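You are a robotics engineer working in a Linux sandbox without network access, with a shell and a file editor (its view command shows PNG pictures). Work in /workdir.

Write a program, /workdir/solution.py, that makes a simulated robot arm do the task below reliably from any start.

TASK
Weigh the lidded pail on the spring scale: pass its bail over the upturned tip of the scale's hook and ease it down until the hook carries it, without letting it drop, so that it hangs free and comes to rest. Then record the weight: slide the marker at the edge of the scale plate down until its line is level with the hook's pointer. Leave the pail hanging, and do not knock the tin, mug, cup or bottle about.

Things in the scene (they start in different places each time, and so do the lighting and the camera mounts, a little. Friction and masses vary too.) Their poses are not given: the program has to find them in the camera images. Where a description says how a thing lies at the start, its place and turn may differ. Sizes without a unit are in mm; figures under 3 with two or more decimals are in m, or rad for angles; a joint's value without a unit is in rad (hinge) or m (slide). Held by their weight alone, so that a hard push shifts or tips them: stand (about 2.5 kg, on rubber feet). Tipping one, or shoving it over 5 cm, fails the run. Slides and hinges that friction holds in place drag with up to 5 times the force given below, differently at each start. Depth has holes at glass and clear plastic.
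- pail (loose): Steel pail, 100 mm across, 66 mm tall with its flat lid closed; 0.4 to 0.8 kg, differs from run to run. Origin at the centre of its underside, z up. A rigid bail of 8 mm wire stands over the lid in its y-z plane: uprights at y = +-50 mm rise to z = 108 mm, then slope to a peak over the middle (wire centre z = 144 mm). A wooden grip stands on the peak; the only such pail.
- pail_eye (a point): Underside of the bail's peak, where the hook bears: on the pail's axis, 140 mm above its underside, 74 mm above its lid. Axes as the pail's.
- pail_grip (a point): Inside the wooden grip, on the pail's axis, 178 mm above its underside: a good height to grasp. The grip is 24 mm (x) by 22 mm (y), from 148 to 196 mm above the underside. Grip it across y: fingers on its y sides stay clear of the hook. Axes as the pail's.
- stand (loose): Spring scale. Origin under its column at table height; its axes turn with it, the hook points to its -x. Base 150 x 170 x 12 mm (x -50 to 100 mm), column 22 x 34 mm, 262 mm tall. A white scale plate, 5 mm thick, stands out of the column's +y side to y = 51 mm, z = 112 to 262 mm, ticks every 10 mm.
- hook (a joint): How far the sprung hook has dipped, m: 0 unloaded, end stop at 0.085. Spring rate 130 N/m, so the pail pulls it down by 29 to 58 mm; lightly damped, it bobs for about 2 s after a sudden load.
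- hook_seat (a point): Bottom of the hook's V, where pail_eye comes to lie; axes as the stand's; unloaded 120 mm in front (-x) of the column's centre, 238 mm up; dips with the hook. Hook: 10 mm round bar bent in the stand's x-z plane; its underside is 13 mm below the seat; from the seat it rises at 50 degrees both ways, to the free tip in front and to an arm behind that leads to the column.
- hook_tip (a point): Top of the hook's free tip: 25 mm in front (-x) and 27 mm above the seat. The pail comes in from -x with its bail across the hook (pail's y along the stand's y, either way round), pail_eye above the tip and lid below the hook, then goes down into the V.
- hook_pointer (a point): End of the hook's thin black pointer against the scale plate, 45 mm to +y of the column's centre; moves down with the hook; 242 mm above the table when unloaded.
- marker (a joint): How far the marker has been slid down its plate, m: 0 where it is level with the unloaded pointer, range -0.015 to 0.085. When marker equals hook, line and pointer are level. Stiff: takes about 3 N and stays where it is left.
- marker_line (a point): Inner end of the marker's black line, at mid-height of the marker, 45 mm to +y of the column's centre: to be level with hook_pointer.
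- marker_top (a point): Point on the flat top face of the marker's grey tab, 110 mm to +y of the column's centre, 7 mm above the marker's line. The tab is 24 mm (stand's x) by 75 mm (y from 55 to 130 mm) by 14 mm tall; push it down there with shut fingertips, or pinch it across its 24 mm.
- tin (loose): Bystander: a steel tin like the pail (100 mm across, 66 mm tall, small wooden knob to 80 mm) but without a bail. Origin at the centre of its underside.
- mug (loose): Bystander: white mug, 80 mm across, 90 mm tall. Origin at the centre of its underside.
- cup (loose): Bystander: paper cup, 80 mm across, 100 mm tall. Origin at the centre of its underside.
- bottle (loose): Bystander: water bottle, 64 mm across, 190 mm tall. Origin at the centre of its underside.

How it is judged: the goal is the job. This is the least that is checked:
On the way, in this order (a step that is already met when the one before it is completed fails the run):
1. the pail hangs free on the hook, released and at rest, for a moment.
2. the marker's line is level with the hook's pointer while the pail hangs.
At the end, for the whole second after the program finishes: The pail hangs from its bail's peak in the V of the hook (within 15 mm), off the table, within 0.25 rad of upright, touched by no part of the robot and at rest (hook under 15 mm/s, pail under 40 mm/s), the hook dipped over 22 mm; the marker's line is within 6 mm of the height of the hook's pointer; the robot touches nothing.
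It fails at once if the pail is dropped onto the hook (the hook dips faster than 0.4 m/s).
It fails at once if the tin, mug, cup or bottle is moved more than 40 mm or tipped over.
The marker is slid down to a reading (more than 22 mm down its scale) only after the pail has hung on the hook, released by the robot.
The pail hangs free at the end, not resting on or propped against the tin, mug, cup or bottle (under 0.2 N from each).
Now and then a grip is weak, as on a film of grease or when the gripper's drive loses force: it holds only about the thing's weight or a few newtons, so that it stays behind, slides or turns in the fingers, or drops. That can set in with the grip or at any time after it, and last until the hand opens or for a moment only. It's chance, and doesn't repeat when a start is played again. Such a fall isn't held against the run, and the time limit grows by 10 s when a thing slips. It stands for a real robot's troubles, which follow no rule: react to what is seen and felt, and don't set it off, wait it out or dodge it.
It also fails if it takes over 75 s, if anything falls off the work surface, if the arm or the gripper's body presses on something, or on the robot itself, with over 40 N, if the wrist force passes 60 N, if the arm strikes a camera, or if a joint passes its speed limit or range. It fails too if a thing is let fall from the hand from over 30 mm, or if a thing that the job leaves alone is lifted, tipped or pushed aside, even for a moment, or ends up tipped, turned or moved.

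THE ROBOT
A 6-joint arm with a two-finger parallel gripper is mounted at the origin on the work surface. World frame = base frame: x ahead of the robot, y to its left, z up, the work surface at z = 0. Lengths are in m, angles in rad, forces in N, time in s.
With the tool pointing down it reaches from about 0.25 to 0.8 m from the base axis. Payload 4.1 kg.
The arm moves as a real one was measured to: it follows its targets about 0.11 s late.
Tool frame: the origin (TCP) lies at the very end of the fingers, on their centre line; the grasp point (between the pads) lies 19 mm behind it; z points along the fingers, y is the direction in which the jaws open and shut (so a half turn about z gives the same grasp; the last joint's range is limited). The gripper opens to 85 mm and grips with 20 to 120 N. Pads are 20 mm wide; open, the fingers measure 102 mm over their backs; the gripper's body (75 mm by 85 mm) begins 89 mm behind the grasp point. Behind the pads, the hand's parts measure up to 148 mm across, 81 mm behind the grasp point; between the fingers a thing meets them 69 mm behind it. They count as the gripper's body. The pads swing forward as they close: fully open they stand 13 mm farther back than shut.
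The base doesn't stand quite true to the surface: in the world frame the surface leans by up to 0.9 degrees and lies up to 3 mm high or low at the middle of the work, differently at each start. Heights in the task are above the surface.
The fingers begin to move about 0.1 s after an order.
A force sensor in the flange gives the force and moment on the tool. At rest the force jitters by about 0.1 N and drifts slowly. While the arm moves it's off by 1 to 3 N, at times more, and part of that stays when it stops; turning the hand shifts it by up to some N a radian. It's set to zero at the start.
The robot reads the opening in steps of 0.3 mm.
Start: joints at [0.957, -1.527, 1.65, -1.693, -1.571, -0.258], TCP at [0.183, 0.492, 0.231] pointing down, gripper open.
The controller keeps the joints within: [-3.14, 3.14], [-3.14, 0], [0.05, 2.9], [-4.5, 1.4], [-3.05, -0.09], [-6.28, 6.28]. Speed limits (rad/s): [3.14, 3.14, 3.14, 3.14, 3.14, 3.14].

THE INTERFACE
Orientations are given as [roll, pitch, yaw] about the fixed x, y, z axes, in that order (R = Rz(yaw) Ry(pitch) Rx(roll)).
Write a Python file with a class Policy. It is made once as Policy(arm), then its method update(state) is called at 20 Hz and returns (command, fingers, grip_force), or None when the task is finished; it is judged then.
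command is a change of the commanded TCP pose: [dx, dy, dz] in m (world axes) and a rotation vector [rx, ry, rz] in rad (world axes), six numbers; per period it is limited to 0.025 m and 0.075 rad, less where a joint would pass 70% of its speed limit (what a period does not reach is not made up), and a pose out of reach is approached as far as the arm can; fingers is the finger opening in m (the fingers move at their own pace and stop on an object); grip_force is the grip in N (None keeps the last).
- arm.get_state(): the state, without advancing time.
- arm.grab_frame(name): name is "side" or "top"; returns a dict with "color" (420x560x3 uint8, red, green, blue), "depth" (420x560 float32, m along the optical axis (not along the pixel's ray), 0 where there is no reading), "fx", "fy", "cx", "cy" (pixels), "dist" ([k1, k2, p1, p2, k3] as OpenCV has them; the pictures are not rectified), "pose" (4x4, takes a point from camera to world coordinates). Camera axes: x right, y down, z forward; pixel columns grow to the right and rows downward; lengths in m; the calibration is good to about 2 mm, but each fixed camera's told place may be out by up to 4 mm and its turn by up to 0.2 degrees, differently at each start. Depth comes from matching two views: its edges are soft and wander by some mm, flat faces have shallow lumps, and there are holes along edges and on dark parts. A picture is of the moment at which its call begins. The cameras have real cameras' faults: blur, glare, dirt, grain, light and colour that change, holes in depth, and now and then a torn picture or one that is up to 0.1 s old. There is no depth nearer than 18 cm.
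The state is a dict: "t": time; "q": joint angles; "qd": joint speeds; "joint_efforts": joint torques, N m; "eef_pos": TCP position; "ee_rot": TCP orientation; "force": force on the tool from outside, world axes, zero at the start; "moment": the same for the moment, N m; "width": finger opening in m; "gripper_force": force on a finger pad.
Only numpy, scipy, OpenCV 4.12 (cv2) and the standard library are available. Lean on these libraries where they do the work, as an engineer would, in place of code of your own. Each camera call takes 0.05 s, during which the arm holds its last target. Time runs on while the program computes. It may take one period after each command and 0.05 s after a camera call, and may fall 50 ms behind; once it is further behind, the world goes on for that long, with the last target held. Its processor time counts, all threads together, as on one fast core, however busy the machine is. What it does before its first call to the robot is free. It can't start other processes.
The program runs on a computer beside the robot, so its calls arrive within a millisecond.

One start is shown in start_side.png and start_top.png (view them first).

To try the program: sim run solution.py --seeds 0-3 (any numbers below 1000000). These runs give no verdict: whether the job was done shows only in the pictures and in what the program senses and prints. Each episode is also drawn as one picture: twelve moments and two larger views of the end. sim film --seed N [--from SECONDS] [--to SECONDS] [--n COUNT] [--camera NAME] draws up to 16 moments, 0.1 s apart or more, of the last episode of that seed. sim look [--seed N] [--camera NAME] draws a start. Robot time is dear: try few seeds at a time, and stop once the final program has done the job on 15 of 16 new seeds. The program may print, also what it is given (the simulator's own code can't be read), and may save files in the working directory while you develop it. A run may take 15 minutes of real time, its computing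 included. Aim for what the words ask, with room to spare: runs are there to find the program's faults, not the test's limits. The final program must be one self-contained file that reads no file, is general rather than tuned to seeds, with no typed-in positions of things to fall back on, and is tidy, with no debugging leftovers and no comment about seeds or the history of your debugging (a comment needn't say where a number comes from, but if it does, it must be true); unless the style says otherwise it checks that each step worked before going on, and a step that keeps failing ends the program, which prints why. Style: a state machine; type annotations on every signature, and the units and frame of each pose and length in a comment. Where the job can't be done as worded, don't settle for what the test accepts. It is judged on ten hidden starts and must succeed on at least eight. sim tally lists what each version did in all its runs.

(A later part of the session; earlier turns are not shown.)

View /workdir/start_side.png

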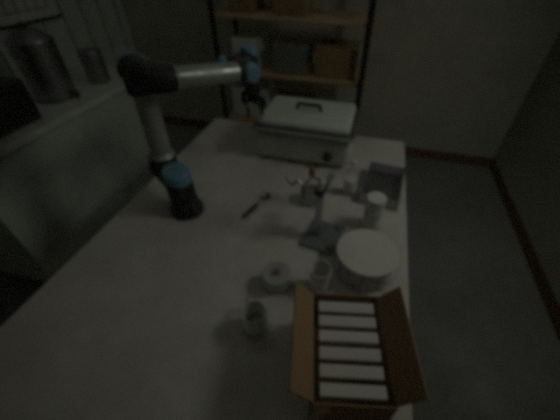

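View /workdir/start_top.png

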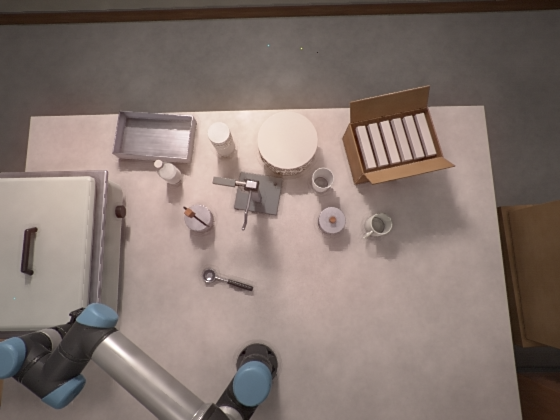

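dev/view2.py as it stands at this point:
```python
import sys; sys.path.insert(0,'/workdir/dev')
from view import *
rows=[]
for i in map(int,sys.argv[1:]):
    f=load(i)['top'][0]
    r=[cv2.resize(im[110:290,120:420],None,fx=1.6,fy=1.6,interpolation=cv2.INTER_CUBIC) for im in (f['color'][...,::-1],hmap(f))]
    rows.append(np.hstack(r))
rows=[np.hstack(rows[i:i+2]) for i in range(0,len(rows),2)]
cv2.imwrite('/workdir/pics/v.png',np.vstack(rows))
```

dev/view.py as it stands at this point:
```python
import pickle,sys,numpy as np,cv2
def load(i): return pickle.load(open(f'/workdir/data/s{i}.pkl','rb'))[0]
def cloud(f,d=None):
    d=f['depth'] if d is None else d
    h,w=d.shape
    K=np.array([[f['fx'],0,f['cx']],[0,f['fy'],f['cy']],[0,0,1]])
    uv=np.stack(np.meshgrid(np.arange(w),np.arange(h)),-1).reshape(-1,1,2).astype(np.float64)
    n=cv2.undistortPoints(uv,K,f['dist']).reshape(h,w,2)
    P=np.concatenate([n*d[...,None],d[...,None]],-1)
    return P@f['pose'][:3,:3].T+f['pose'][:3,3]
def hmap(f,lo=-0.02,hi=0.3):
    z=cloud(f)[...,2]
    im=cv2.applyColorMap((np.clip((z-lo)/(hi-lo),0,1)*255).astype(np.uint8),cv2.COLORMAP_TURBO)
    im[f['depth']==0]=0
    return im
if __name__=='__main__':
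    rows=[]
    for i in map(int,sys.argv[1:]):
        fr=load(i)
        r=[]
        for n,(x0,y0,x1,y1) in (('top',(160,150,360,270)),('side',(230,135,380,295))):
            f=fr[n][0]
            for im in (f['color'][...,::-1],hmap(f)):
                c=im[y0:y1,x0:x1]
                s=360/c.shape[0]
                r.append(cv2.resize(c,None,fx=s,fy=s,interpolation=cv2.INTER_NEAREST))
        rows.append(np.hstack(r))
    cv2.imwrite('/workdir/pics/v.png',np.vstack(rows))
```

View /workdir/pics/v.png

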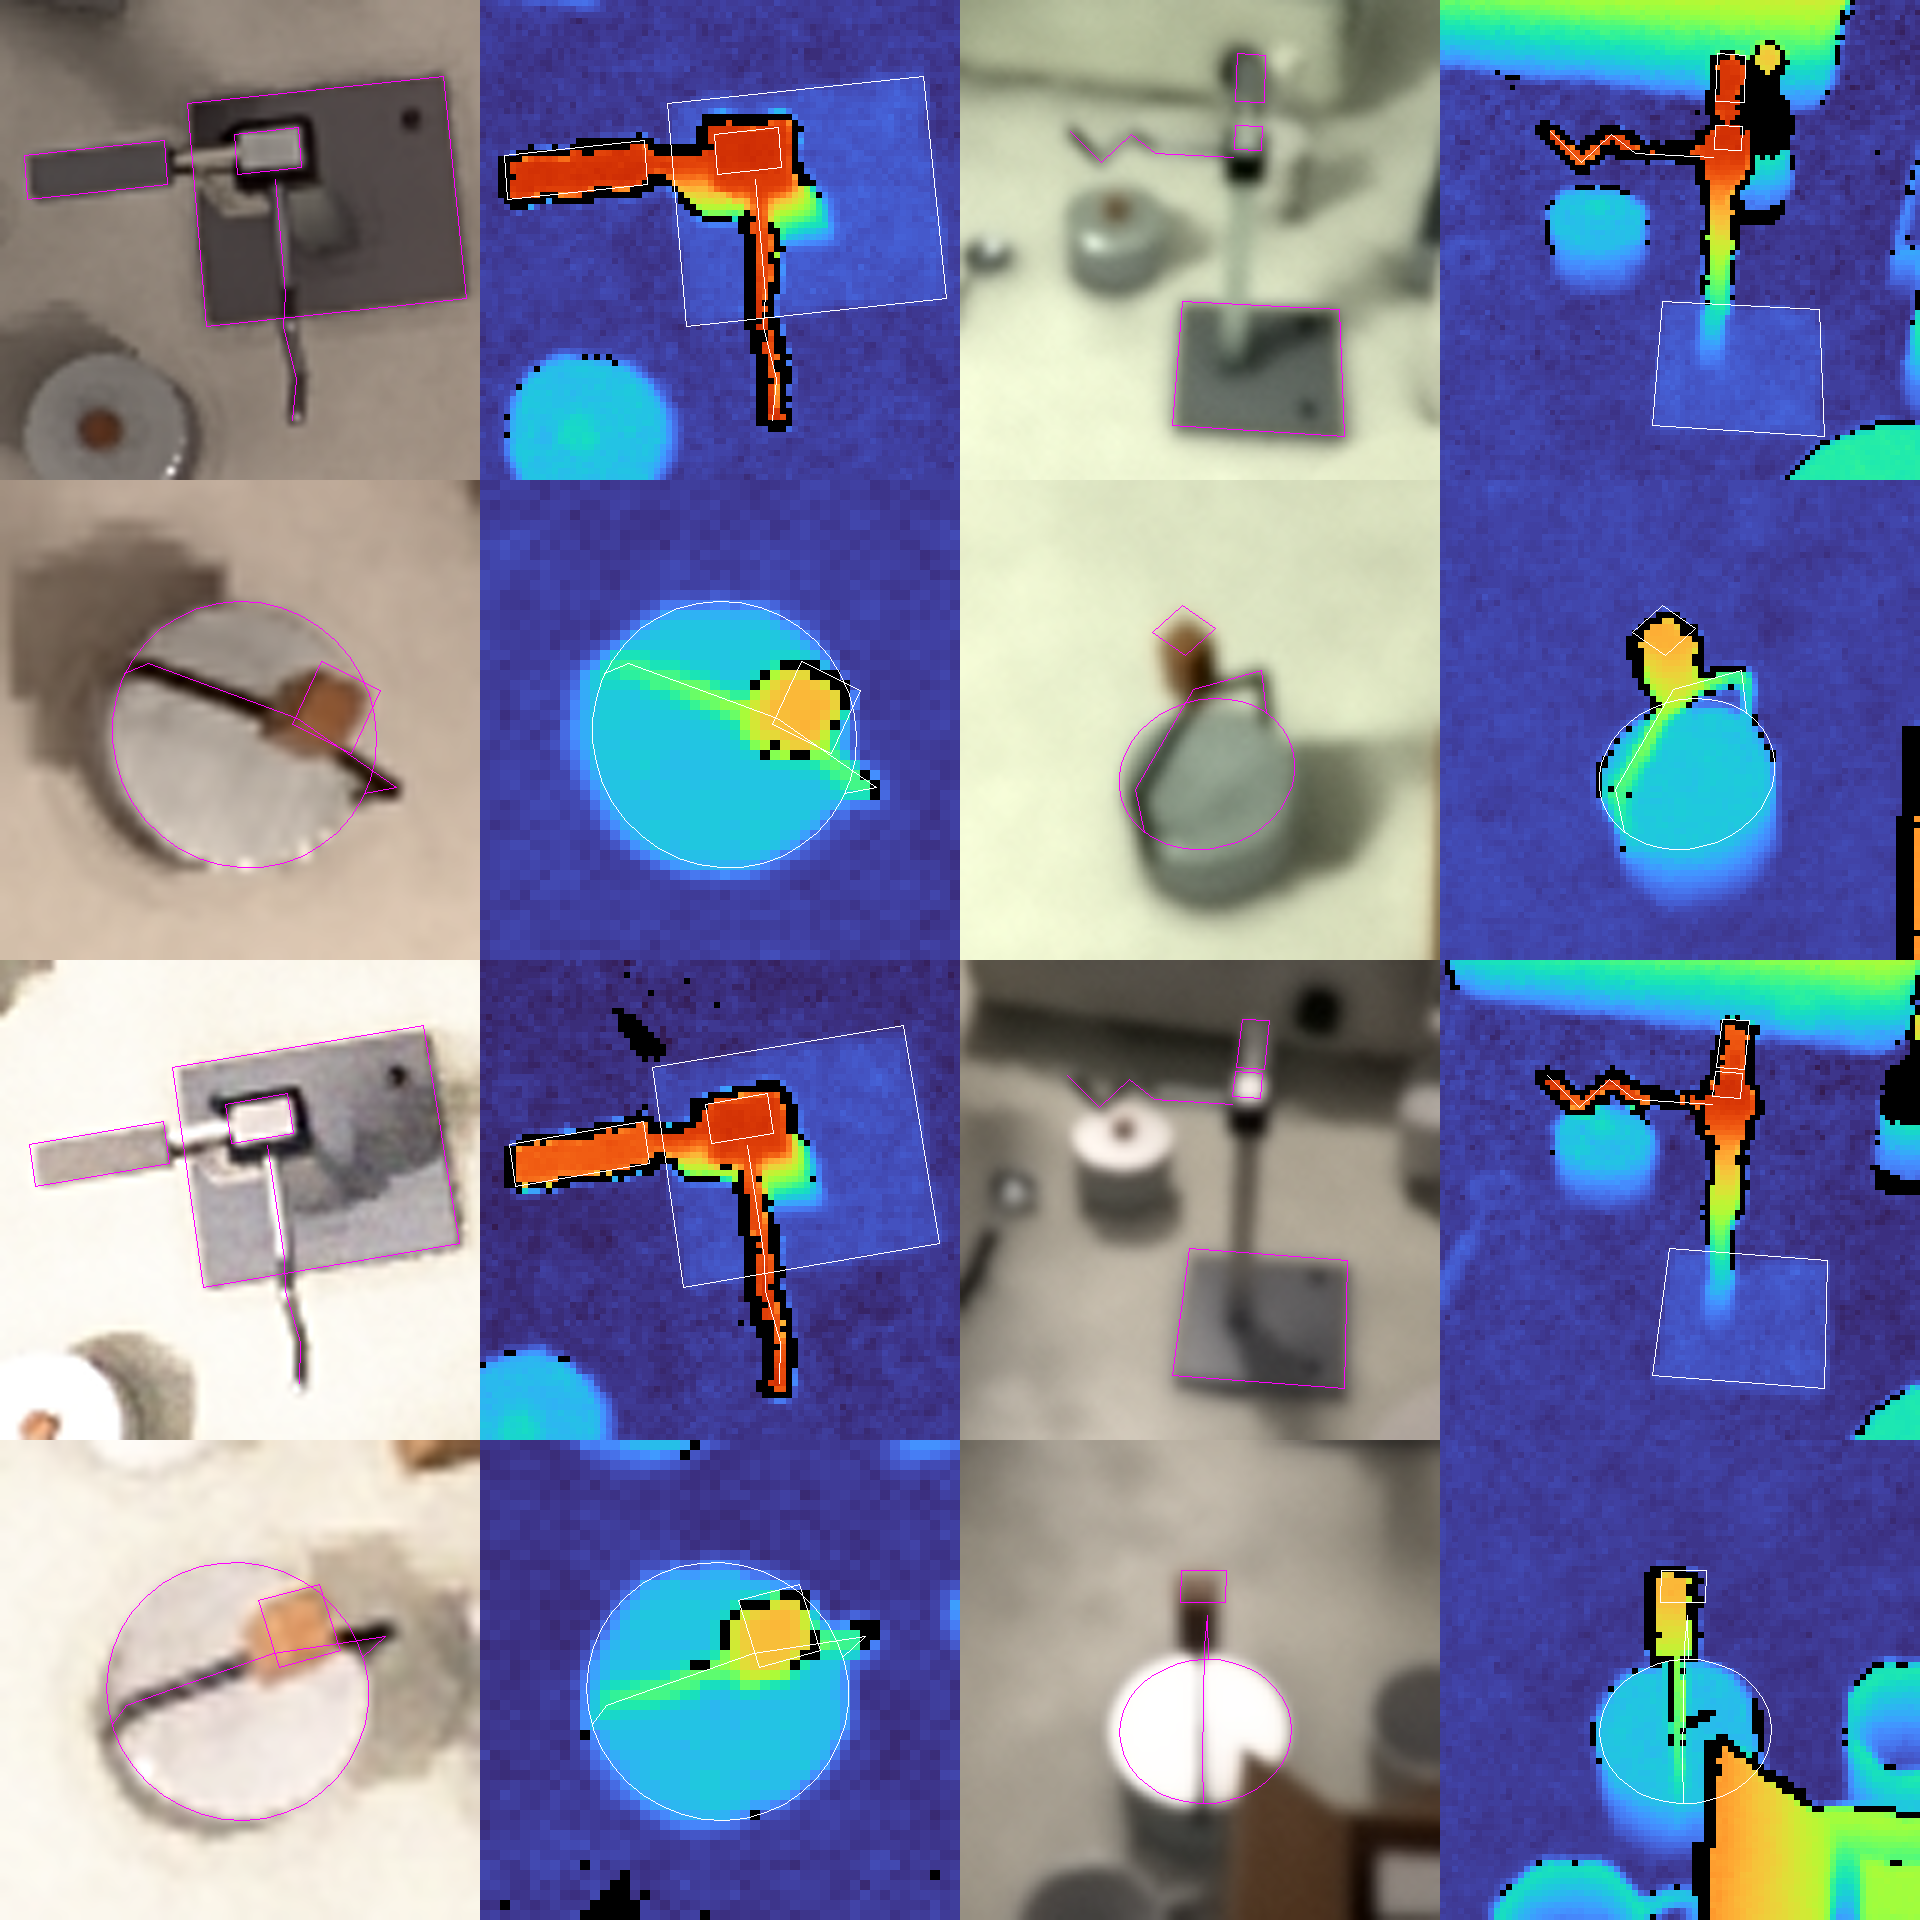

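```bash
cd /workdir; cat > solution.py <<'E'
"""Hang the pail on the spring scale and set the marker to the reading.

Frames (lengths in m, angles in rad, forces in N, time in s throughout):
  world  the robot's base frame.
  table  the world frame laid onto the measured work surface: z is the height above it.
  stand  origin under the scale's column, hook towards -x, marker tab towards +y.
  pail   origin at the centre of the underside, z up, bail in the y-z plane.
  tool   origin at the fingertips, z along the fingers, jaws moving along y.
"""
from __future__ import annotations

from collections import Counter
from dataclasses import dataclass
from enum import Enum, auto
from typing import Any, Callable, Generator, Optional

import cv2
import numpy as np
from scipy import ndimage
from scipy.optimize import least_squares
from scipy.spatial.transform import Rotation

Array = np.ndarray
Command = tuple[Array, float, float]  # pose change (m, rad; world axes), opening (m), grip (N)
Motion = Generator[Command, None, Any]  # yields one command per control period

# The pail: m, pail frame.
PAIL_RADIUS = 0.050
LID_Z = 0.066
EYE = np.array([0.0, 0.0, 0.140])
GRASP = np.array([0.0, 0.0, 0.178])
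GRIP_WIDTH = 0.022
GRIP_LINE = np.array([[0, 0, 0.152], [0, 0, 0.190]])
BAIL_LINE = np.array([[0, -0.05, 0.066], [0, -0.05, 0.108], [0, 0, 0.144], [0, 0.05, 0.108], [0, 0.05, 0.066]])

# The scale: m, stand frame, hook unloaded.
SEAT = np.array([-0.120, 0.0, 0.238])
HOOK_LINE = np.array([[-0.145, 0, 0.260], [-0.120, 0, 0.230], [-0.095, 0, 0.260],
                      [-0.075, 0, 0.242], [-0.011, 0, 0.242]])
COLUMN_TOP = 0.262
TAB_Y = (0.055, 0.130)
TAB_HALF_WIDTH = 0.012
TAB_HALF_HEIGHT = 0.007
TAB_TOP_AT_ZERO = 0.249
PUSH_Y = 0.105  # where the fingertips press the tab
ENTRY_EYE = np.array([-0.215, 0.0, 0.283])  # the pail's eye before threading: above the tip, lid below the hook
SPRING_RATE = 130.0  # N/m
DIP_RANGE = (0.029, 0.060)  # what the pail's weight may pull the hook down by

# The hand: m, tool frame. Boxes are (centre, half size), drawn out backwards to cover the approach.
GRASP_DEPTH = 0.019
HAND_BOXES = (((0, 0, -0.15), (0.012, 0.042, 0.15)),
              ((0, 0, -0.19), (0.016, 0.062, 0.15)),
              ((0, 0, -0.22), (0.016, 0.074, 0.15)),
              ((0, 0, -0.258), (0.038, 0.043, 0.15)))
OPEN_WIDTH = 0.056
GRIP_FORCE = 90.0  # N

# Motion.
PERIOD = 0.05  # s
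TIME_LIMIT = 75.0  # s
TRAVEL_Z = 0.32  # m, table frame: fingertips above everything on the table
CARRY_CLEARANCE = 0.045  # m, under the carried pail
MAX_SETBACKS = 3  # per state

# The plan-view map: m, table frame.
CELL = 0.004
MAP_LOW = np.array([0.15, -0.60])
MAP_SHAPE = (175, 300)


# ---------------------------------------------------------------- geometry

@dataclass(frozen=True)
class Pose:
    """A frame, given by its origin `p` (m) and its axes `rot` in a parent frame."""

    p: Array
    rot: Rotation

    def to_parent(self, points: Array) -> Array:
        return self.rot.apply(points) + self.p

    def to_local(self, points: Array) -> Array:
        return self.rot.inv().apply(points - self.p)

    def __mul__(self, child: Pose) -> Pose:
        return Pose(self.to_parent(child.p), self.rot * child.rot)

    def inverse(self) -> Pose:
        return Pose(-self.rot.inv().apply(self.p), self.rot.inv())

    def shifted(self, offset: Any) -> Pose:
        """Moved by `offset` (m, parent axes)."""
        return Pose(self.p + offset, self.rot)

    def at_height(self, z: float) -> Pose:
        """Moved vertically to `z` (m, parent frame)."""
        return Pose(np.array([*self.p[:2], z]), self.rot)

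    @property
    def yaw(self) -> float:
        """Heading (rad) about the parent's z, taken from the y axis."""
        axis = self.rot.apply([0.0, 1.0, 0.0])
        return float(np.arctan2(-axis[0], axis[1]))

    @property
    def tilt(self) -> float:
        """Angle (rad) between this z axis and the parent's."""
        return float(np.arccos(np.clip(self.rot.apply([0.0, 0.0, 1.0])[2], -1.0, 1.0)))


def upright(p: Any, yaw: float = 0.0) -> Pose:
    """A level frame at `p` (m, parent frame), turned by `yaw` (rad)."""
    return Pose(np.array(p, float), Rotation.from_euler("z", yaw))


def pointing_down(p: Any, yaw: float) -> Pose:
    """A tool frame at `p` (m, parent frame) with the fingers down, turned by `yaw` (rad)."""
    return Pose(np.array(p, float), Rotation.from_euler("xyz", [np.pi, 0.0, yaw]))


def nearest_half_turn(yaw: float, reference: float) -> float:
    """`yaw` (rad) plus the whole number of half turns that brings it nearest to `reference`."""
    return reference + (yaw - reference + np.pi / 2) % np.pi - np.pi / 2


def sample_line(line: Array, step: float) -> Array:
    """Points at most `step` (m) apart along a polyline (m, any frame)."""
    return np.vstack([np.linspace(a, b, int(np.linalg.norm(b - a) / step) + 2) for a, b in zip(line, line[1:])])


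def line_distance(points: Array, line: Array) -> Array:
    """Distance (m) of each point from a polyline in the same frame."""
    span = np.diff(line, axis=0)
    offset = points[:, None] - line[:-1]
    along = np.clip((offset * span).sum(2) / (span**2).sum(1), 0.0, 1.0)
    return np.linalg.norm(offset - along[..., None] * span, axis=2).min(1)


def box_distance(excess: Array) -> Array:
    """Signed distance (m) from a box, given by how much each coordinate exceeds the half size."""
    return np.linalg.norm(np.maximum(excess, 0.0), axis=1) + np.minimum(excess.max(1), 0.0)


def body_distance(points: Array) -> Array:
    """Signed distance (m) of points (pail frame) from the pail's wall and lid."""
    return box_distance(np.c_[np.hypot(points[:, 0], points[:, 1]) - PAIL_RADIUS,
                              np.abs(points[:, 2] - LID_Z / 2) - LID_Z / 2])


def sight_miss(points: Array, eye: Array, line: Array) -> Array:
    """By how much (m) the sight lines from `eye` through `points` miss a polyline, all in one frame.

    Depth on thin parts is smeared along the sight line; this measure is blind to that.
    """
    axis = line.mean(0) - eye
    rays, corners = points - eye, line - eye
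    return line_distance(rays * (axis @ axis / (rays @ axis))[:, None],
                         corners * (axis @ axis / (corners @ axis))[:, None])


# ---------------------------------------------------------------- cameras

@dataclass(frozen=True)
class Cloud:
    """What one camera sees."""

    points: Array  # m, table frame
    smooth: Array  # per point: not on a depth edge
    eye: Array  # m, table frame: the camera's place


def merge_depths(stack: Array) -> Array:
    """Mean (m) of the depth readings near each pixel's median; 0 where too few agree."""
    count = (stack > 0).sum(0)
    middle = np.minimum(len(stack) - count + count // 2, len(stack) - 1)
    median = np.take_along_axis(np.sort(stack, axis=0), middle[None], 0)
    agree = (stack > 0) & (np.abs(stack - median) < 0.015)
    votes = agree.sum(0)
    mean = (stack * agree).sum(0) / np.maximum(votes, 1)
    return np.where(votes >= 0.4 * len(stack), mean, 0.0).astype(np.float32)


def pixel_rays(frame: dict[str, Any]) -> Array:
    """Each pixel's sight line (world axes), scaled to 1 m of depth."""
    rows, cols = frame["depth"].shape
    matrix = np.array([[frame["fx"], 0, frame["cx"]], [0, frame["fy"], frame["cy"]], [0, 0, 1]])
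    pixels = np.dstack(np.meshgrid(np.arange(cols), np.arange(rows))).reshape(-1, 1, 2).astype(np.float32)
    flat = cv2.undistortPoints(pixels, matrix, np.asarray(frame["dist"])).reshape(rows, cols, 2)
    return np.dstack([flat, np.ones((rows, cols))]) @ frame["pose"][:3, :3].T


def fit_table(points: Array) -> Pose:
    """The table frame (in the world frame) from a camera's points (m, world frame)."""
    near = points[(np.abs(points - [0.5, 0.0, 0.0]) < [0.3, 0.45, 0.025]).all(1)]
    design = np.c_[near[:, :2], np.ones(len(near))]
    keep = np.ones(len(near), bool)
    for band in (0.012, 0.007, 0.005, 0.005, 0.005):
        plane = np.linalg.lstsq(design[keep], near[keep, 2], rcond=None)[0]
        keep = np.abs(near[:, 2] - design @ plane) < band
    return Pose(np.array([0.0, 0.0, plane[2]]), Rotation.from_rotvec([plane[1], -plane[0], 0.0]))


class Camera:
    """A fixed depth camera that reports in the table frame."""

    def __init__(self, arm: Any, name: str) -> None:
        self.arm = arm
        self.name = name
        self.rays: Optional[Array] = None
        self.table: Optional[Pose] = None  # the table frame in the world frame, as this camera has it

    def look(self, count: int) -> Cloud:
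        """The arm's working space, averaged over `count` pictures."""
        frames = [self.arm.grab_frame(self.name) for _ in range(count)]
        depth = merge_depths(np.array([frame["depth"] for frame in frames]))
        if self.rays is None:
            self.rays = pixel_rays(frames[0])
        eye = frames[0]["pose"][:3, 3]  # m, world frame
        valid = depth > 0
        smooth = cv2.morphologyEx(depth, cv2.MORPH_GRADIENT, np.ones((3, 3), np.uint8))[valid] < 0.025
        points = eye + self.rays[valid] * depth[valid, None]  # m, world frame
        inside = (np.abs(points - [0.5, 0.0, 0.2]) < [0.34, 0.59, 0.24]).all(1)
        if self.table is None:
            self.table = fit_table(points[inside])
        return Cloud(self.table.to_local(points[inside]), smooth[inside], self.table.to_local(eye))

    def correct(self, cloud: Cloud, shift: Array) -> Cloud:
        """Add `shift` (m, table axes) to `cloud` and to all later ones."""
        self.table = self.table * upright(-shift)
        return Cloud(cloud.points + shift, cloud.smooth, cloud.eye + shift)


# ---------------------------------------------------------------- plan-view maps

def to_cells(points: Array) -> tuple[Array, Array]:
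    """Map indices of points (m, table frame)."""
    cells = np.clip(np.rint((points[..., :2] - MAP_LOW) / CELL).astype(int), 0, np.array(MAP_SHAPE) - 1)
    return cells[..., 0], cells[..., 1]


def cell_places() -> Array:
    """x and y (m, table frame) of every map cell."""
    return MAP_LOW + CELL * np.dstack(np.indices(MAP_SHAPE))


def occupancy(points: Array, low: float, high: float) -> Array:
    """1 in the cells that hold a point (m, table frame) between the heights `low` and `high`."""
    grid = np.zeros(MAP_SHAPE, np.float32)
    grid[to_cells(points[(points[:, 2] > low) & (points[:, 2] < high)])] = 1.0
    return grid


def correlate(grid: Array, kernel: Array) -> Array:
    return cv2.filter2D(grid, -1, kernel.astype(np.float32), borderType=cv2.BORDER_CONSTANT)


def disc(radius: float) -> Array:
    """A round map kernel of `radius` (m) that sums to 1."""
    reach = int(radius / CELL)
    inside = CELL * np.hypot(*np.mgrid[-reach:reach + 1, -reach:reach + 1]) <= radius
    return inside / inside.sum()


def best_cell(score: Array) -> tuple[float, Array]:
    """The highest score and its place on the surface (m, table frame)."""
    cell = np.unravel_index(np.argmax(score), score.shape)
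    return float(score[cell]), np.array([*(MAP_LOW + CELL * np.array(cell)), 0.0])


# ---------------------------------------------------------------- finding the scale

def detect_stand(clouds: list[Cloud]) -> Optional[Pose]:
    """The stand's rough pose (table frame), from the L that hook, column and tab make from above."""
    grid = occupancy(np.vstack([cloud.points for cloud in clouds]), 0.222, 0.275)
    reach = 44  # cells
    x, y = CELL * np.mgrid[-reach:reach + 1, -reach:reach + 1]
    outline = np.array([[HOOK_LINE[0, 0], 0.0], [0.0, 0.0], [0.0, TAB_Y[1]]])
    gap = line_distance(np.c_[x.ravel(), y.ravel()], outline).reshape(x.shape)
    solid = (gap < 0.007) | (np.hypot(x, y) < 0.016)
    empty = (gap > 0.022) & (gap < 0.04) & (np.hypot(x, y) > 0.035)
    template = solid / solid.sum() - 2.0 * empty / empty.sum()
    matches = []
    for degrees in range(-75, 76, 5):
        turned = cv2.warpAffine(template, cv2.getRotationMatrix2D((reach, reach), degrees, 1.0), template.shape)
        matches.append((*best_cell(correlate(grid, turned)), np.radians(degrees)))
    score, place, yaw = max(matches, key=lambda match: match[0])
    return upright(place, yaw) if score > 0.4 else None


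def measure_tab(cloud: Cloud, stand: Pose) -> Optional[float]:
    """Height (m, table frame) of the top face of the marker's tab."""
    x, y, z = stand.to_local(cloud.points).T
    face = cloud.smooth & (np.abs(x) < 0.007) & (y > TAB_Y[0] + 0.01) & (y < TAB_Y[1] - 0.006)
    face &= (z > 0.155) & (z < 0.275)
    return float(np.median(z[face])) if face.sum() >= 12 else None


def fit_stand(cloud: Cloud, guess: Pose, tab_top: Optional[float]) -> Optional[Pose]:
    """Refine the stand's pose (table frame) on the unloaded hook.

    With the tab's height `tab_top` (m) the tab is used too; without it the yaw is kept.
    """
    parts = [(HOOK_LINE, 0.012, 1.0)]  # centre line (m, stand frame), half width with blur (m), weight
    if tab_top is not None:
        parts.append((np.array([[0.0, y, tab_top - TAB_HALF_HEIGHT] for y in (TAB_Y[0], TAB_Y[1] + 0.01)]), 0.019, 0.4))
    points = cloud.points[np.linalg.norm(cloud.points - guess.to_parent(HOOK_LINE[-1]), axis=1) < 0.17]

    def pose_of(x: Array) -> Pose:
        return upright([x[0], x[1], 0.0], x[2] if len(x) > 2 else guess.yaw)

    def misses(x: Array, members: list[Array]) -> Array:
        return np.concatenate([weight * sight_miss(member, cloud.eye, pose_of(x).to_parent(line))
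                               for member, (line, _, weight) in zip(members, parts)])

    x = np.array([*guess.p[:2], guess.yaw])[:1 + len(parts)]
    for slack in (0.006, 0.0, 0.0):
        local, eye = pose_of(x).to_local(points), pose_of(x).to_local(cloud.eye)
        off_column = (local[:, 0] < -0.035) | (local[:, 1] > TAB_Y[0] + 0.005)
        members = [points[off_column & (line_distance(local, line) < 0.04) & (sight_miss(local, eye, line) < width + slack)]
                   for line, width, _ in parts]
        if min(map(len, members)) < 15:
            return None
        x = least_squares(misses, x, args=(members,), loss="soft_l1", f_scale=0.005, max_nfev=20,
                          x_scale=[1, 1, 10][:len(x)]).x
    return pose_of(x)


def stand_outline(stand: Pose, tab_top: float) -> Array:
    """Points (m, table frame) on the high parts of the scale: hook, column top, plate and tab."""
    edges = [HOOK_LINE + [0.0, 0.0, 0.005]]
    for x in (-TAB_HALF_WIDTH, TAB_HALF_WIDTH):
        edges.append(np.array([[x, -0.02, COLUMN_TOP], [x, TAB_Y[0], COLUMN_TOP]]))
        edges += [np.array([[x, y, z] for y in TAB_Y]) for z in (tab_top, tab_top - 2 * TAB_HALF_HEIGHT)]
    return stand.to_parent(np.vstack([sample_line(edge, CELL) for edge in edges]))


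# ---------------------------------------------------------------- finding the pail

def fit_pail(clouds: list[Cloud], guess: Pose, free: list[int], with_handle: bool) -> tuple[Pose, int]:
    """Refine the pail's pose (table frame); also returns how many points lie on its body.

    `free` picks what may change: 0-2 shifts along the table's axes, 3-5 turns about the pail's own.
    """
    middle = guess.to_parent(np.array([0.0, 0.0, 0.1]))
    near = [np.linalg.norm(cloud.points - middle, axis=1) < 0.15 for cloud in clouds]

    def pose_of(x: Array) -> Pose:
        change = np.zeros(6)
        change[free] = x
        return Pose(guess.p + change[:3], guess.rot * Rotation.from_rotvec(10.0 * change[3:]))

    def misses(x: Array, body: Array, thin: list[tuple[Array, Array, Array, float]]) -> Array:
        pose = pose_of(x)
        return np.concatenate([body_distance(pose.to_local(body))] + [
            weight * sight_miss(points, eye, pose.to_parent(line)) for points, eye, line, weight in thin])

    x = np.zeros(len(free))
    for gate in (0.02, 0.01, 0.008):
        bodies, thin = [], []
        for cloud, chosen in zip(clouds, near):
            points = cloud.points[chosen]
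            local, eye = pose_of(x).to_local(points), pose_of(x).to_local(cloud.eye)
            bodies.append(points[cloud.smooth[chosen] & (np.abs(body_distance(local)) < gate) & (points[:, 2] > 0.018)])
            if with_handle:
                bail = (local[:, 2] > LID_Z + 0.018) & (local[:, 2] < 0.15) & (np.abs(local[:, 1]) > 0.018)
                for line, zone, width, weight in ((BAIL_LINE, bail, 0.002, 1.0), (GRIP_LINE, local[:, 2] > 0.15, 0.012, 0.5)):
                    on = zone & (line_distance(local, line) < 0.03) & (sight_miss(local, eye, line) < gate + width)
                    thin.append((points[on], cloud.eye, line, weight))
        body = np.vstack(bodies)
        if len(body) + sum(len(part[0]) for part in thin) < 20:
            return guess, 0
        x = least_squares(misses, x, args=(body, thin), loss="soft_l1", f_scale=0.004, x_scale=0.001, max_nfev=15).x
    return pose_of(x), len(body)


def bail_yaw(clouds: list[Cloud], place: Array) -> float:
    """Yaw (rad, table frame) of an upright pail at `place` (m, table frame), by a vote of the bail's points."""
    yaws = np.radians(np.arange(-90, 90, 4))
    votes = np.zeros(len(yaws))
    for cloud in clouds:
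        x, y, z = (cloud.points - place).T
        points = cloud.points[(np.hypot(x, y) > 0.018) & (np.hypot(x, y) < 0.07) & (z > LID_Z + 0.018) & (z < 0.15)]
        for index, yaw in enumerate(yaws):
            miss = sight_miss(points, cloud.eye, upright(place, yaw).to_parent(BAIL_LINE))
            votes[index] += np.exp(-(miss / 0.005)**2).sum()
    return float(yaws[np.argmax(votes)])


def find_standing_pail(top: Cloud, side: Cloud) -> Optional[Pose]:
    """Pose (table frame) of the pail on the table: a lid-high disc with a lone knob high above it."""
    points = np.vstack([top.points, side.points[side.smooth]])
    lid = correlate(occupancy(points, LID_Z - 0.012, LID_Z + 0.016), disc(PAIL_RADIUS))
    high = occupancy(np.vstack([top.points, side.points]), 0.165, 0.21)
    score, place = best_cell(lid * (correlate(high, disc(0.014)) - correlate(high, disc(0.045))))
    if score < 0.2:
        return None
    guess = upright(place, bail_yaw([top, side], place))
    pose, support = fit_pail([top], guess, [0, 1, 2, 5], with_handle=True)
    if support < 120:
        pose, support = fit_pail([top, side], guess, [0, 1, 2, 5], with_handle=True)
    return pose if support >= 60 else None


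def find_raised_pail(clouds: list[Cloud], expected: Pose, drop: float) -> Optional[Pose]:
    """Pose (table frame) of a pail that is at `expected` (table frame) or up to `drop` (m) lower."""
    local = expected.to_local(np.vstack([cloud.points[cloud.smooth] for cloud in clouds]))
    heights = local[np.hypot(local[:, 0], local[:, 1]) < 0.8 * PAIL_RADIUS, 2] - LID_Z
    offsets = np.arange(-drop, 0.008, 0.002)
    votes = (np.abs(heights[:, None] - offsets) < 0.005).sum(0)
    if votes.max() < 20:
        return None
    guess = expected.shifted([0.0, 0.0, offsets[np.argmax(votes)]])
    pose, support = fit_pail(clouds, guess, [0, 1, 2], with_handle=False)
    return pose if support >= 60 else None


# ---------------------------------------------------------------- planning

def choose_grasp(pail: Pose, obstacles: Array) -> Pose:
    """The tool's pose in the pail frame, leaning as little as clears `obstacles` (m, table frame)."""
    options = []
    for lean in (0.0, -0.25, 0.25, -0.5, 0.5):
        rot = Rotation.from_euler("xyz", [np.pi, lean, 0.0])
        grasp = Pose(GRASP + rot.apply([0.0, 0.0, GRASP_DEPTH]), rot)
        local = (pail * grasp).to_local(obstacles)
        clearance = min(box_distance(np.abs(local - centre) - half).min() for centre, half in HAND_BOXES)
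        options.append((min(clearance, 0.012), grasp))
    return max(options, key=lambda option: option[0])[1]


class Floor:
    """What stands on the table besides the pail, as a plan-view map."""

    def __init__(self, clouds: list[Cloud], pail: Pose, scale: Array) -> None:
        """`pail` (table frame) is left out; `scale` (m, table frame) is the stand's outline."""
        points = np.vstack([cloud.points[cloud.smooth] for cloud in clouds])
        points = points[np.linalg.norm(points[:, :2] - pail.p[:2], axis=1) > PAIL_RADIUS + 0.018]
        heights = np.zeros(MAP_SHAPE)
        np.maximum.at(heights, to_cells(points), points[:, 2])
        solid = ndimage.binary_opening(heights > 0.007, np.ones((2, 2)))
        self.heights = np.where(solid, heights, 0.0)  # m above the table
        self.heights[to_cells(scale)] = scale[:, 2]
        self.room = CELL * ndimage.distance_transform_edt(self.heights == 0)  # m to anything
        self.room_high = CELL * ndimage.distance_transform_edt(self.heights < 0.115)  # m to what the pail cannot pass over

    def route(self, start: Array, goal: Array) -> tuple[Array, float]:
        """A corner on the way from `start` to `goal` (all m, table frame), and the height (m) to carry at."""
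        corners = cell_places()[::4, ::4].reshape(-1, 2)
        corners = corners[(np.linalg.norm(corners, axis=1) > 0.3) & (np.linalg.norm(corners, axis=1) < 0.7)]
        share = np.linspace(0.0, 1.0, 30)[:, None, None]
        cost = np.zeros(len(corners))
        for end in (start[:2], goal[:2]):
            path = end + share * (corners - end)
            cells = to_cells(path)
            crowding = (np.maximum(0.09 - self.room[cells], 0.0) / 0.02)**2
            crowding += (np.maximum(0.085 - self.room_high[cells], 0.0) / 0.005)**2
            crowding += (np.maximum(0.3 - np.linalg.norm(path, axis=2), 0.0) / 0.005)**2
            cost += np.linalg.norm(corners - end, axis=1) * (1.0 + crowding.mean(0))
        corner = corners[np.argmin(cost)]
        places = cell_places().reshape(-1, 2)
        swept = line_distance(places, np.array([start[:2], corner + 1e-6, goal[:2]])) < PAIL_RADIUS + 0.015
        below = self.heights.ravel()[swept]
        return np.array([*corner, 0.0]), float(below[below < 0.115].max()) + CARRY_CLEARANCE

    def free_place(self, near: Array) -> Array:
        """The place (m, table frame) nearest to `near` with room to set the pail down."""
        places = cell_places()
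        cost = np.linalg.norm(places - near[:2], axis=2)
        cost += 20.0 * np.maximum(0.075 - self.room, 0.0) + 20.0 * np.maximum(0.09 - self.room_high, 0.0)
        cost += 20.0 * np.maximum(0.32 - np.linalg.norm(places, axis=2), 0.0)
        return best_cell(-cost)[1]


# ---------------------------------------------------------------- the arm

class Setback(Exception):
    """A step did not work; the message says why."""


class Hand:
    """Turns tool poses in the table frame into a command per period."""

    def __init__(self, state: dict[str, Any]) -> None:
        self.state = state
        self.table = upright([0.0, 0.0, 0.0])  # the table frame in the world frame
        self.commanded = self.measured_world()  # tool pose, world frame
        self.opening = OPEN_WIDTH  # m
        self.grip = GRIP_FORCE  # N

    def measured_world(self) -> Pose:
        return Pose(np.array(self.state["eef_pos"]), Rotation.from_euler("xyz", self.state["ee_rot"]))

    @property
    def pose(self) -> Pose:
        """The tool's measured pose, table frame."""
        return self.table.inverse() * self.measured_world()

    @property
    def target(self) -> Pose:
        """The tool's commanded pose, table frame."""
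        return self.table.inverse() * self.commanded

    @property
    def force(self) -> Array:
        """The force on the tool (N, world axes)."""
        return np.array(self.state["force"])

    def step(self, pose: Pose) -> Command:
        """The command that makes `pose` (table frame) the target."""
        world = self.table * pose
        change = np.r_[world.p - self.commanded.p, (world.rot * self.commanded.rot.inv()).as_rotvec()]
        self.commanded = world
        return change, self.opening, self.grip

    def move(self, goal: Pose, speed: float, stop: Optional[Callable[[], bool]] = None,
             acceleration: float = 1.0) -> Motion:
        """Go straight to `goal` (table frame) at up to `speed` (m/s); returns False if `stop` cut it short."""
        start = self.target
        shift, turn = goal.p - start.p, (goal.rot * start.rot.inv()).as_rotvec()
        length = max(np.linalg.norm(shift), np.linalg.norm(turn) * speed / 1.2, 1e-6)  # turns at up to 1.2 rad/s
        peak = min(speed, np.sqrt(length * acceleration))
        ramp = max(peak / acceleration, 2 * PERIOD)
        profile = np.convolve(np.ones(int(np.ceil(length / peak / PERIOD))), np.hanning(int(1.3 * ramp / PERIOD) + 2))
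        for share in np.cumsum(np.trim_zeros(profile)) / profile.sum():
            if stop is not None and stop():
                return False
            yield self.step(Pose(start.p + share * shift, Rotation.from_rotvec(share * turn) * start.rot))
        return True

    def wait(self, duration: float) -> Motion:
        """Hold still for `duration` (s); returns the mean force (N, world axes) over its second half."""
        forces = []
        for _ in range(round(duration / PERIOD)):
            yield self.step(self.target)
            forces.append(self.force)
        return np.mean(forces[len(forces) // 2:], axis=0)

    def set_fingers(self, opening: float) -> Motion:
        """Order an `opening` (m) and wait until the fingers stand still."""
        self.opening = opening
        yield from self.wait(0.25)
        for _ in range(20):
            before = self.state["width"]
            yield from self.wait(0.1)
            if abs(self.state["width"] - before) < 0.0005:
                break

    def bump(self, limit: float) -> Callable[[], bool]:
        """A test for the force having changed by more than `limit` (N) from now."""
        reference = self.force
        return lambda: bool(np.linalg.norm(self.force - reference) > limit)

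    def travel(self, goal: Pose) -> Motion:
        """Go to `goal` (table frame, at or above TRAVEL_Z) with an empty hand, rising first."""
        if self.target.p[2] < TRAVEL_Z - 0.005:
            yield from self.move(self.target.at_height(TRAVEL_Z), 0.25)
        yield from self.move(goal, 0.45)


# ---------------------------------------------------------------- the state machine

class State(Enum):
    FIND_SCALE = auto()
    FIND_PAIL = auto()
    GRASP = auto()
    CARRY = auto()
    INSPECT = auto()
    SET_DOWN = auto()
    THREAD = auto()
    LOWER = auto()
    LET_GO = auto()
    READ = auto()
    SLIDE = auto()
    DONE = auto()


class Policy:
    def __init__(self, arm: Any) -> None:
        self.top, self.side = Camera(arm, "top"), Camera(arm, "side")
        self.hand: Optional[Hand] = None
        self.machine = self.run()
        self.viewpoint: Optional[Pose] = None  # tool, table frame: the arm is out of the cameras' way
        self.stand: Optional[Pose] = None  # table frame
        self.pail: Optional[Pose] = None  # table frame, as last seen standing or hanging
        self.grasp: Optional[Pose] = None  # the tool in the pail frame
        self.floor: Optional[Floor] = None
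        self.tab_top = TAB_TOP_AT_ZERO  # m, table frame, as last seen
        self.weight = 0.0  # N, as felt
        self.dip = 0.0  # m, the hook's, as last seen
        self.pressed_to: Optional[float] = None  # m, table frame: fingertip height at the end of the last push

    def update(self, state: dict[str, Any]) -> Optional[Command]:
        if self.hand is None:
            self.hand = Hand(state)
        self.hand.state = state
        return next(self.machine, None)

    def run(self) -> Motion:
        """Run the states in turn. After a setback go to the state's fallback, until it has failed too often."""
        table: dict[State, tuple[Callable[[], Motion], State]] = {
            State.FIND_SCALE: (self.find_scale, State.FIND_SCALE),
            State.FIND_PAIL: (self.find_pail, State.FIND_PAIL),
            State.GRASP: (self.grasp_pail, State.LET_GO),
            State.CARRY: (self.carry, State.SET_DOWN),
            State.INSPECT: (self.inspect, State.SET_DOWN),
            State.SET_DOWN: (self.set_down, State.LET_GO),
            State.THREAD: (self.thread, State.INSPECT),
            State.LOWER: (self.lower, State.INSPECT),
            State.LET_GO: (self.let_go, State.LET_GO),
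            State.READ: (self.read, State.FIND_PAIL),
            State.SLIDE: (self.slide, State.READ),
        }
        setbacks: Counter[State] = Counter()
        state = State.FIND_SCALE
        while state is not State.DONE:
            action, fallback = table[state]
            self.report(state.name)
            try:
                state = yield from action()
            except Setback as reason:
                setbacks[state] += 1
                self.report(f"{state.name} failed: {reason}")
                if setbacks[state] >= MAX_SETBACKS:
                    self.report(f"giving up: {state.name} failed {MAX_SETBACKS} times")
                    return
                state = fallback

    def report(self, text: str) -> None:
        print(f"{self.hand.state['t']:5.1f} s  {text}")

    def holding(self) -> bool:
        return bool(abs(self.hand.state["width"] - GRIP_WIDTH) < 0.005)

    def tool_for_eye(self, eye: Array) -> Pose:
        """The tool pose (table frame) that holds the bail across the hook, the eye at `eye` (m, stand frame)."""
        return self.stand * upright(eye - EYE) * self.grasp

    def move_loaded(self, goal: Pose, speed: float, limit: float) -> Motion:
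        """Move with the pail to `goal` (table frame) at `speed` (m/s); stop if it is lost or meets `limit` (N)."""
        bump = self.hand.bump(limit)
        if not (yield from self.hand.move(goal, speed, lambda: bump() or not self.holding(), acceleration=0.5)):
            raise Setback("the pail ran into something" if self.holding() else "the pail slipped out of the fingers")

    def find_scale(self) -> Motion:
        """Find the table and the stand, and bring both cameras to agree on them."""
        yield from self.hand.wait(PERIOD)
        top, side = self.top.look(6), self.side.look(6)
        rough = detect_stand([top, side])
        if rough is None:
            raise Setback("the scale is not to be seen")
        self.tab_top = measure_tab(top, rough) or TAB_TOP_AT_ZERO
        from_top = fit_stand(top, rough, self.tab_top)
        from_side = fit_stand(side, from_top, None) if from_top is not None else None
        if from_side is None:
            raise Setback("the hook is not to be seen")
        self.hand.table = Pose((self.top.table.p + self.side.table.p) / 2,
                               Rotation.concatenate([self.top.table.rot, self.side.table.rot]).mean())
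        half = (from_side.p - from_top.p) / 2
        self.stand = from_top.shifted(half)
        self.locate_pail(self.top.correct(top, half), self.side.correct(side, -half))
        self.viewpoint = pointing_down([*self.hand.target.p[:2], TRAVEL_Z], self.stand.yaw + np.pi / 4)
        return State.GRASP if self.pail is not None else State.FIND_PAIL

    def locate_pail(self, top: Cloud, side: Cloud) -> None:
        """Look for the pail on the table and map what stands around it."""
        pail = find_standing_pail(top, side)
        self.pail = None if pail is None else upright(pail.p, nearest_half_turn(pail.yaw, self.stand.yaw))
        if pail is not None:
            self.floor = Floor([top, side], pail, stand_outline(self.stand, self.tab_top))

    def hanging_pail(self, clouds: list[Cloud]) -> Optional[Pose]:
        """The pail's pose (table frame) if it is under the hook's V and off the table."""
        return find_raised_pail(clouds, self.stand * upright(SEAT - EYE - [0.0, 0.0, 0.02]), 0.055)

    def find_pail(self) -> Motion:
        """Step out of view and see where the pail is: on the hook or on the table."""
        yield from self.hand.travel(self.viewpoint)
        top, side = self.top.look(4), self.side.look(4)
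        if self.hanging_pail([top, side]) is not None:
            return State.READ
        self.locate_pail(top, side)
        if self.pail is None:
            raise Setback("the pail neither stands upright on the table nor hangs on the hook")
        return State.GRASP

    def grasp_pail(self) -> Motion:
        """Take the wooden grip across its y sides and lift the pail just clear, feeling its weight."""
        hand = self.hand
        self.grasp = choose_grasp(self.pail, stand_outline(self.stand, self.tab_top))
        goal = self.pail * self.grasp
        back = -goal.rot.apply([0.0, 0.0, 1.0])
        hand.opening = OPEN_WIDTH
        yield from hand.travel(goal.shifted(back * (TRAVEL_Z - goal.p[2]) / back[2]))
        yield from hand.move(goal.shifted(0.055 * back), 0.2)
        if not (yield from hand.move(goal, 0.07, hand.bump(10.0))):
            raise Setback("the fingers met something on the way down")
        empty = yield from hand.wait(0.4)
        yield from hand.set_fingers(0.0)
        if not self.holding():
            raise Setback("the grip is not between the fingers")
        yield from hand.move(goal.shifted([0.0, 0.0, 0.02]), 0.05)
        self.weight = float(empty[2] - (yield from hand.wait(0.5))[2])
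        self.report(f"felt weight {self.weight:.1f} N")
        if not self.holding() or self.weight < 2.0:
            raise Setback("the pail stayed behind")
        return State.CARRY

    def carry(self) -> Motion:
        """Carry the pail around the other things to the front of the hook."""
        entry = self.stand * upright(ENTRY_EYE - EYE)
        corner, height = self.floor.route(self.pail.p, entry.p)
        first, second = (np.linalg.norm((corner - end.p)[:2]) for end in (self.pail, entry))
        yaw = self.pail.yaw + nearest_half_turn(entry.yaw - self.pail.yaw, 0.0) * first / (first + second)
        for pail in (self.pail, upright(corner, yaw), entry):
            yield from self.move_loaded(pail.at_height(self.pail.p[2] + height) * self.grasp, 0.22, 15.0)
        yield from self.move_loaded(entry * self.grasp, 0.15, 15.0)
        return State.INSPECT

    def inspect(self) -> Motion:
        """See how the pail really sits in the fingers, and correct the grasp pose by it."""
        yield from self.move_loaded(self.tool_for_eye(ENTRY_EYE), 0.1, 15.0)
        yield from self.hand.wait(0.3)
        tool = self.hand.pose
        expected = tool * self.grasp.inverse()
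        seen = find_raised_pail([self.side.look(6)], expected, 0.04)
        if seen is None:
            raise Setback("the pail is not to be seen under the hand")
        error = self.stand.rot.inv().apply(seen.p - expected.p)  # m, stand axes
        self.report(f"pail offset {np.round(1000 * error, 1)} mm")
        if error[2] < -0.008 or np.linalg.norm(error[:2]) > 0.018:
            raise Setback("the pail has slipped in the fingers")
        self.grasp = seen.inverse() * tool
        return State.THREAD

    def set_down(self) -> Motion:
        """Put a pail that is still in the fingers on a free part of the table, to take it afresh."""
        hand = self.hand
        yield from hand.wait(0.2)
        if not self.holding():
            return State.LET_GO
        pail = hand.target * self.grasp.inverse()
        place = Pose(self.floor.free_place(pail.p), pail.rot)
        yield from self.move_loaded(place.at_height(pail.p[2]) * self.grasp, 0.15, 15.0)
        yield from self.move_loaded(place.at_height(CARRY_CLEARANCE) * self.grasp, 0.15, 15.0)
        loaded = yield from hand.wait(0.2)
        yield from hand.move(place * self.grasp, 0.025, lambda: hand.force[2] - loaded[2] > 0.7 * self.weight or not self.holding())
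        return State.LET_GO

    def thread(self) -> Motion:
        """Pass the bail over the hook's tip until the eye is above the seat."""
        yield from self.move_loaded(self.tool_for_eye(ENTRY_EYE), 0.08, 8.0)
        yield from self.move_loaded(self.tool_for_eye(np.array([*SEAT[:2], ENTRY_EYE[2]])), 0.07, 7.0)
        return State.LOWER

    def lower(self) -> Motion:
        """Ease the pail down until the spring carries its weight."""
        hand = self.hand
        yield from self.move_loaded(self.tool_for_eye(SEAT + [0.0, 0.0, 0.012]), 0.05, 10.0)
        loaded = yield from hand.wait(0.5)
        dip = float(np.clip(self.weight / SPRING_RATE, *DIP_RANGE))
        yield from self.move_loaded(self.tool_for_eye(SEAT - [0.0, 0.0, dip]), 0.03, 18.0)
        carried = (yield from hand.wait(0.5)) - loaded
        self.report(f"hook takes {np.round(carried, 1)} N at {1000 * dip:.0f} mm")
        if carried[2] < 0.4 * self.weight:
            raise Setback("the hook does not take the weight")
        return State.LET_GO

    def let_go(self) -> Motion:
        """Open the fingers and draw them back along their own line."""
        hand = self.hand
        yield from hand.set_fingers(OPEN_WIDTH)
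        if hand.state["width"] < OPEN_WIDTH - 0.01:
            raise Setback("the fingers did not open")
        back = -hand.target.rot.apply([0.0, 0.0, 1.0])
        rise = max(TRAVEL_Z - hand.target.p[2], 0.05)
        yield from hand.move(hand.target.shifted(back * rise / back[2]), 0.15)
        return State.FIND_PAIL

    def read(self) -> Motion:
        """Once the pail hangs still, see how far the hook has dipped and where the marker is."""
        yield from self.hand.travel(self.viewpoint)
        previous = None
        for _ in range(8):
            top = self.top.look(6)
            pail = self.hanging_pail([top])
            if pail is None:
                raise Setback("the pail is not on the hook")
            if previous is not None and np.linalg.norm(pail.p - previous.p) < 0.002:
                break
            previous = pail
            yield from self.hand.wait(PERIOD)
        else:
            raise Setback("the pail does not come to rest")
        self.dip = float(SEAT[2] - EYE[2] - (pail.p[2] + previous.p[2]) / 2)
        tab_top = measure_tab(top, self.stand)
        if tab_top is None:
            raise Setback("the marker is not to be seen")
        self.tab_top = tab_top
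        marker = TAB_TOP_AT_ZERO - tab_top
        self.report(f"hook {1000 * self.dip:.1f} mm, marker {1000 * marker:.1f} mm, pail at {np.round(1000*self.stand.to_local(pail.p),1)}")
        return State.DONE if marker > self.dip - 0.002 else State.SLIDE

    def slide(self) -> Motion:
        """Push the marker down with shut fingertips: first short of the reading, then by what is seen to be left."""
        hand = self.hand
        remaining = self.tab_top - (TAB_TOP_AT_ZERO - self.dip)
        touch_z = self.tab_top if self.pressed_to is None else self.pressed_to
        end_z = touch_z - remaining + (0.008 if self.pressed_to is None else 0.0)
        above = self.stand * pointing_down([0.0, PUSH_Y, TRAVEL_Z], np.pi / 2)
        hand.opening = 0.0
        yield from hand.travel(above)
        yield from hand.move(above.at_height(touch_z + 0.015), 0.15)
        yield from hand.wait(0.3)
        finished = yield from hand.move(above.at_height(end_z), 0.025, hand.bump(28.0))
        yield from hand.wait(0.4)
        self.pressed_to = float(hand.target.p[2])
        if not finished:
            raise Setback("the marker does not give way")
        return State.READ
E
cat > dev/mk.py <<'E'
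# builds dev/run.py = solution.py + logging
import sys
src=open('/workdir/solution.py').read()
extra=open(sys.argv[1]).read() if len(sys.argv)>1 else ''
open('/workdir/dev/run.py','w').write(src+'\n'+extra+'''

import pickle, time, os
class _Spy:
    def __init__(s,arm): s.arm=arm; s.frames=[]; s.tag=''; s.t=0
    def grab_frame(s,n):
        f=s.arm.grab_frame(n); s.frames.append((n,s.tag,s.t,f)); return f
_P=Policy
class Policy(_P):
    def __init__(s,arm):
        s.spy=_Spy(arm); super().__init__(s.spy); s.log=[]; s.msgs=[]
    def report(s,text):
        super().report(text); s.msgs.append((s.hand.state['t'],text))
        if text.isupper() and ' ' not in text: s.spy.tag=text
    def update(s,st):
        s.spy.t=st['t']
        try: out=super().update(st)
        except Exception:
            import traceback; print(traceback.format_exc()); out=None
        s.log.append((s.spy.tag,st,s.hand.commanded.p.copy(),s.hand.pose.p.copy()))
        if out is None or (st['t']>73 and not hasattr(s,'saved')):
            s.saved=1
            pk=lambda p: None if p is None else (p.p,p.rot.as_rotvec())
            name='/workdir/logs/r%d.pkl'%int(time.time()*1000%1e9)
            pickle.dump(dict(log=s.log,frames=s.spy.frames,msgs=s.msgs,stand=pk(s.stand),grasp=pk(s.grasp),top=pk(s.top.table),side=pk(s.side.table),table=pk(s.hand.table)),open(name,'wb'))
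            print('LOG',name)
        return out
''')
E
cat > dev/go.sh <<'E'
#!/bin/bash
# usage: go.sh seeds [extra]
cd /workdir; mkdir -p logs; python3 dev/mk.py $2; sim run dev/run.py --seeds $1 > logs/last.txt 2>&1
python3 - <<'P'
import re,os
s=None
for l in open('/workdir/logs/last.txt'):
    m=re.match(r'seed (\d+)',l)
    if m: s=m.group(1)
    m=re.search(r'LOG (\S+)',l)
    if m: os.rename(m.group(1),f'/workdir/logs/s{s}.pkl')
    else: print(l,end='')
P
E
chmod +x dev/go.sh; df -h /workdir | tail -1
cat > dev/t4.py <<'E'
import sys,time; sys.path.insert(0,'/workdir'); sys.path.insert(0,'/workdir/dev')
import numpy as np, pickle
import solution as S
np.set_printoptions(precision=3,suppress=True,linewidth=200)
class Fake:
    def __init__(s,fr): s.fr=fr; s.i=0
    def grab_frame(s,n): s.i+=1; return s.fr[n][s.i%len(s.fr[n])]
for i in range(12):
    fr,st=pickle.load(open(f'/workdir/data/s{i}.pkl','rb'))
    p=S.Policy(Fake(fr)); p.report=lambda t:None
    t=time.process_time(); p.update(st);p.update(st); t=time.process_time()-t
    e=p.stand*S.upright(S.ENTRY_EYE-S.EYE); t2=time.process_time()
    r=p.floor.route(p.pail.p,e.p); t2=time.process_time()-t2
    print(i,'%.2f %.2f'%(t,t2),p.stand.p,'%.2f'%p.stand.yaw,p.pail.p,'%.2f'%p.pail.yaw,'lean',p.grasp.rot.as_euler('xyz')[1].round(2),r,e.p[:2],p.floor.free_place(e.p))
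E
python3 dev/t4.py
```

```text
/dev/vda        252G  2.0G   80G   3% /
0 1.17 0.03 [0.605 0.045 0.   ] 0.18 [ 0.574  0.25  -0.   ] -0.07 lean -0.5 (array([0.406, 0.264, 0.   ]), 0.045) [0.394 0.007] [0.374 0.    0.   ]
1 0.95 0.03 [0.587 0.143 0.   ] 0.24 [0.395 0.269 0.   ] 0.21 lean 0.0 (array([0.374, 0.12 , 0.   ]), 0.06934471030434267) [0.378 0.092] [0.402 0.024 0.   ]
2 0.93 0.04 [ 0.636 -0.021  0.   ] -0.21 [ 0.561  0.33  -0.   ] -0.45 lean 0.0 (array([0.422, 0.04 , 0.   ]), 0.0688190078765657) [0.426 0.024] [ 0.414 -0.04   0.   ]
3 0.93 0.05 [ 0.594 -0.036  0.   ] -0.17 [ 0.572 -0.257  0.   ] 0.71 lean 0.0 (array([ 0.358, -0.072,  0.   ]), 0.06792798378552574) [0.382 0.001] [ 0.378 -0.068  0.   ]
4 1.09 0.04 [0.604 0.026 0.   ] 0.19 [0.518 0.208 0.001] -0.28 lean 0.0 (array([0.358, 0.008, 0.   ]), 0.045) [ 0.393 -0.015] [ 0.374 -0.02   0.   ]
5 1.41 0.05 [ 0.565 -0.05   0.   ] 0.15 [ 0.477 -0.221 -0.001] 0.59 lean 0.0 (array([ 0.326, -0.104,  0.   ]), 0.045) [ 0.353 -0.083] [ 0.334 -0.092  0.   ]
6 1.06 0.04 [ 0.612 -0.034  0.   ] -0.12 [0.558 0.171 0.001] -0.18 lean 0.0 (array([0.39 , 0.024, 0.   ]), 0.06730621667090717) [ 0.399 -0.008] [ 0.378 -0.028  0.   ]
7 1.06 0.05 [0.654 0.14  0.   ] -0.12 [0.448 0.151 0.001] 0.09 lean 0.0 (array([0.438, 0.152, 0.   ]), 0.045) [0.441 0.166] [0.418 0.164 0.   ]
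8 1.18 0.05 [0.627 0.107 0.   ] 0.14 [ 0.479 -0.383  0.   ] -0.44 lean 0.0 (array([0.406, 0.056, 0.   ]), 0.045) [0.414 0.077] [0.41  0.032 0.   ]
9 1.10 0.03 [0.574 0.091 0.   ] 0.15 [ 0.573 -0.308  0.001] 0.23 lean 0.0 (array([0.358, 0.024, 0.   ]), 0.07036248820401696) [0.361 0.059] [ 0.378 -0.008  0.   ]
10 1.10 0.04 [ 0.582 -0.04   0.   ] -0.17 [0.421 0.227 0.001] 0.16 lean 0.0 (array([ 0.358, -0.008,  0.   ]), 0.058456099831405775) [ 0.37  -0.004] [ 0.35  -0.036  0.   ]
11 1.06 0.04 [0.554 0.1   0.   ] -0.20 [ 0.397 -0.336  0.   ] -0.47 lean 0.0 (array([0.342, 0.12 , 0.   ]), 0.06726300671310345) [0.343 0.144] [0.414 0.22  0.   ]
```

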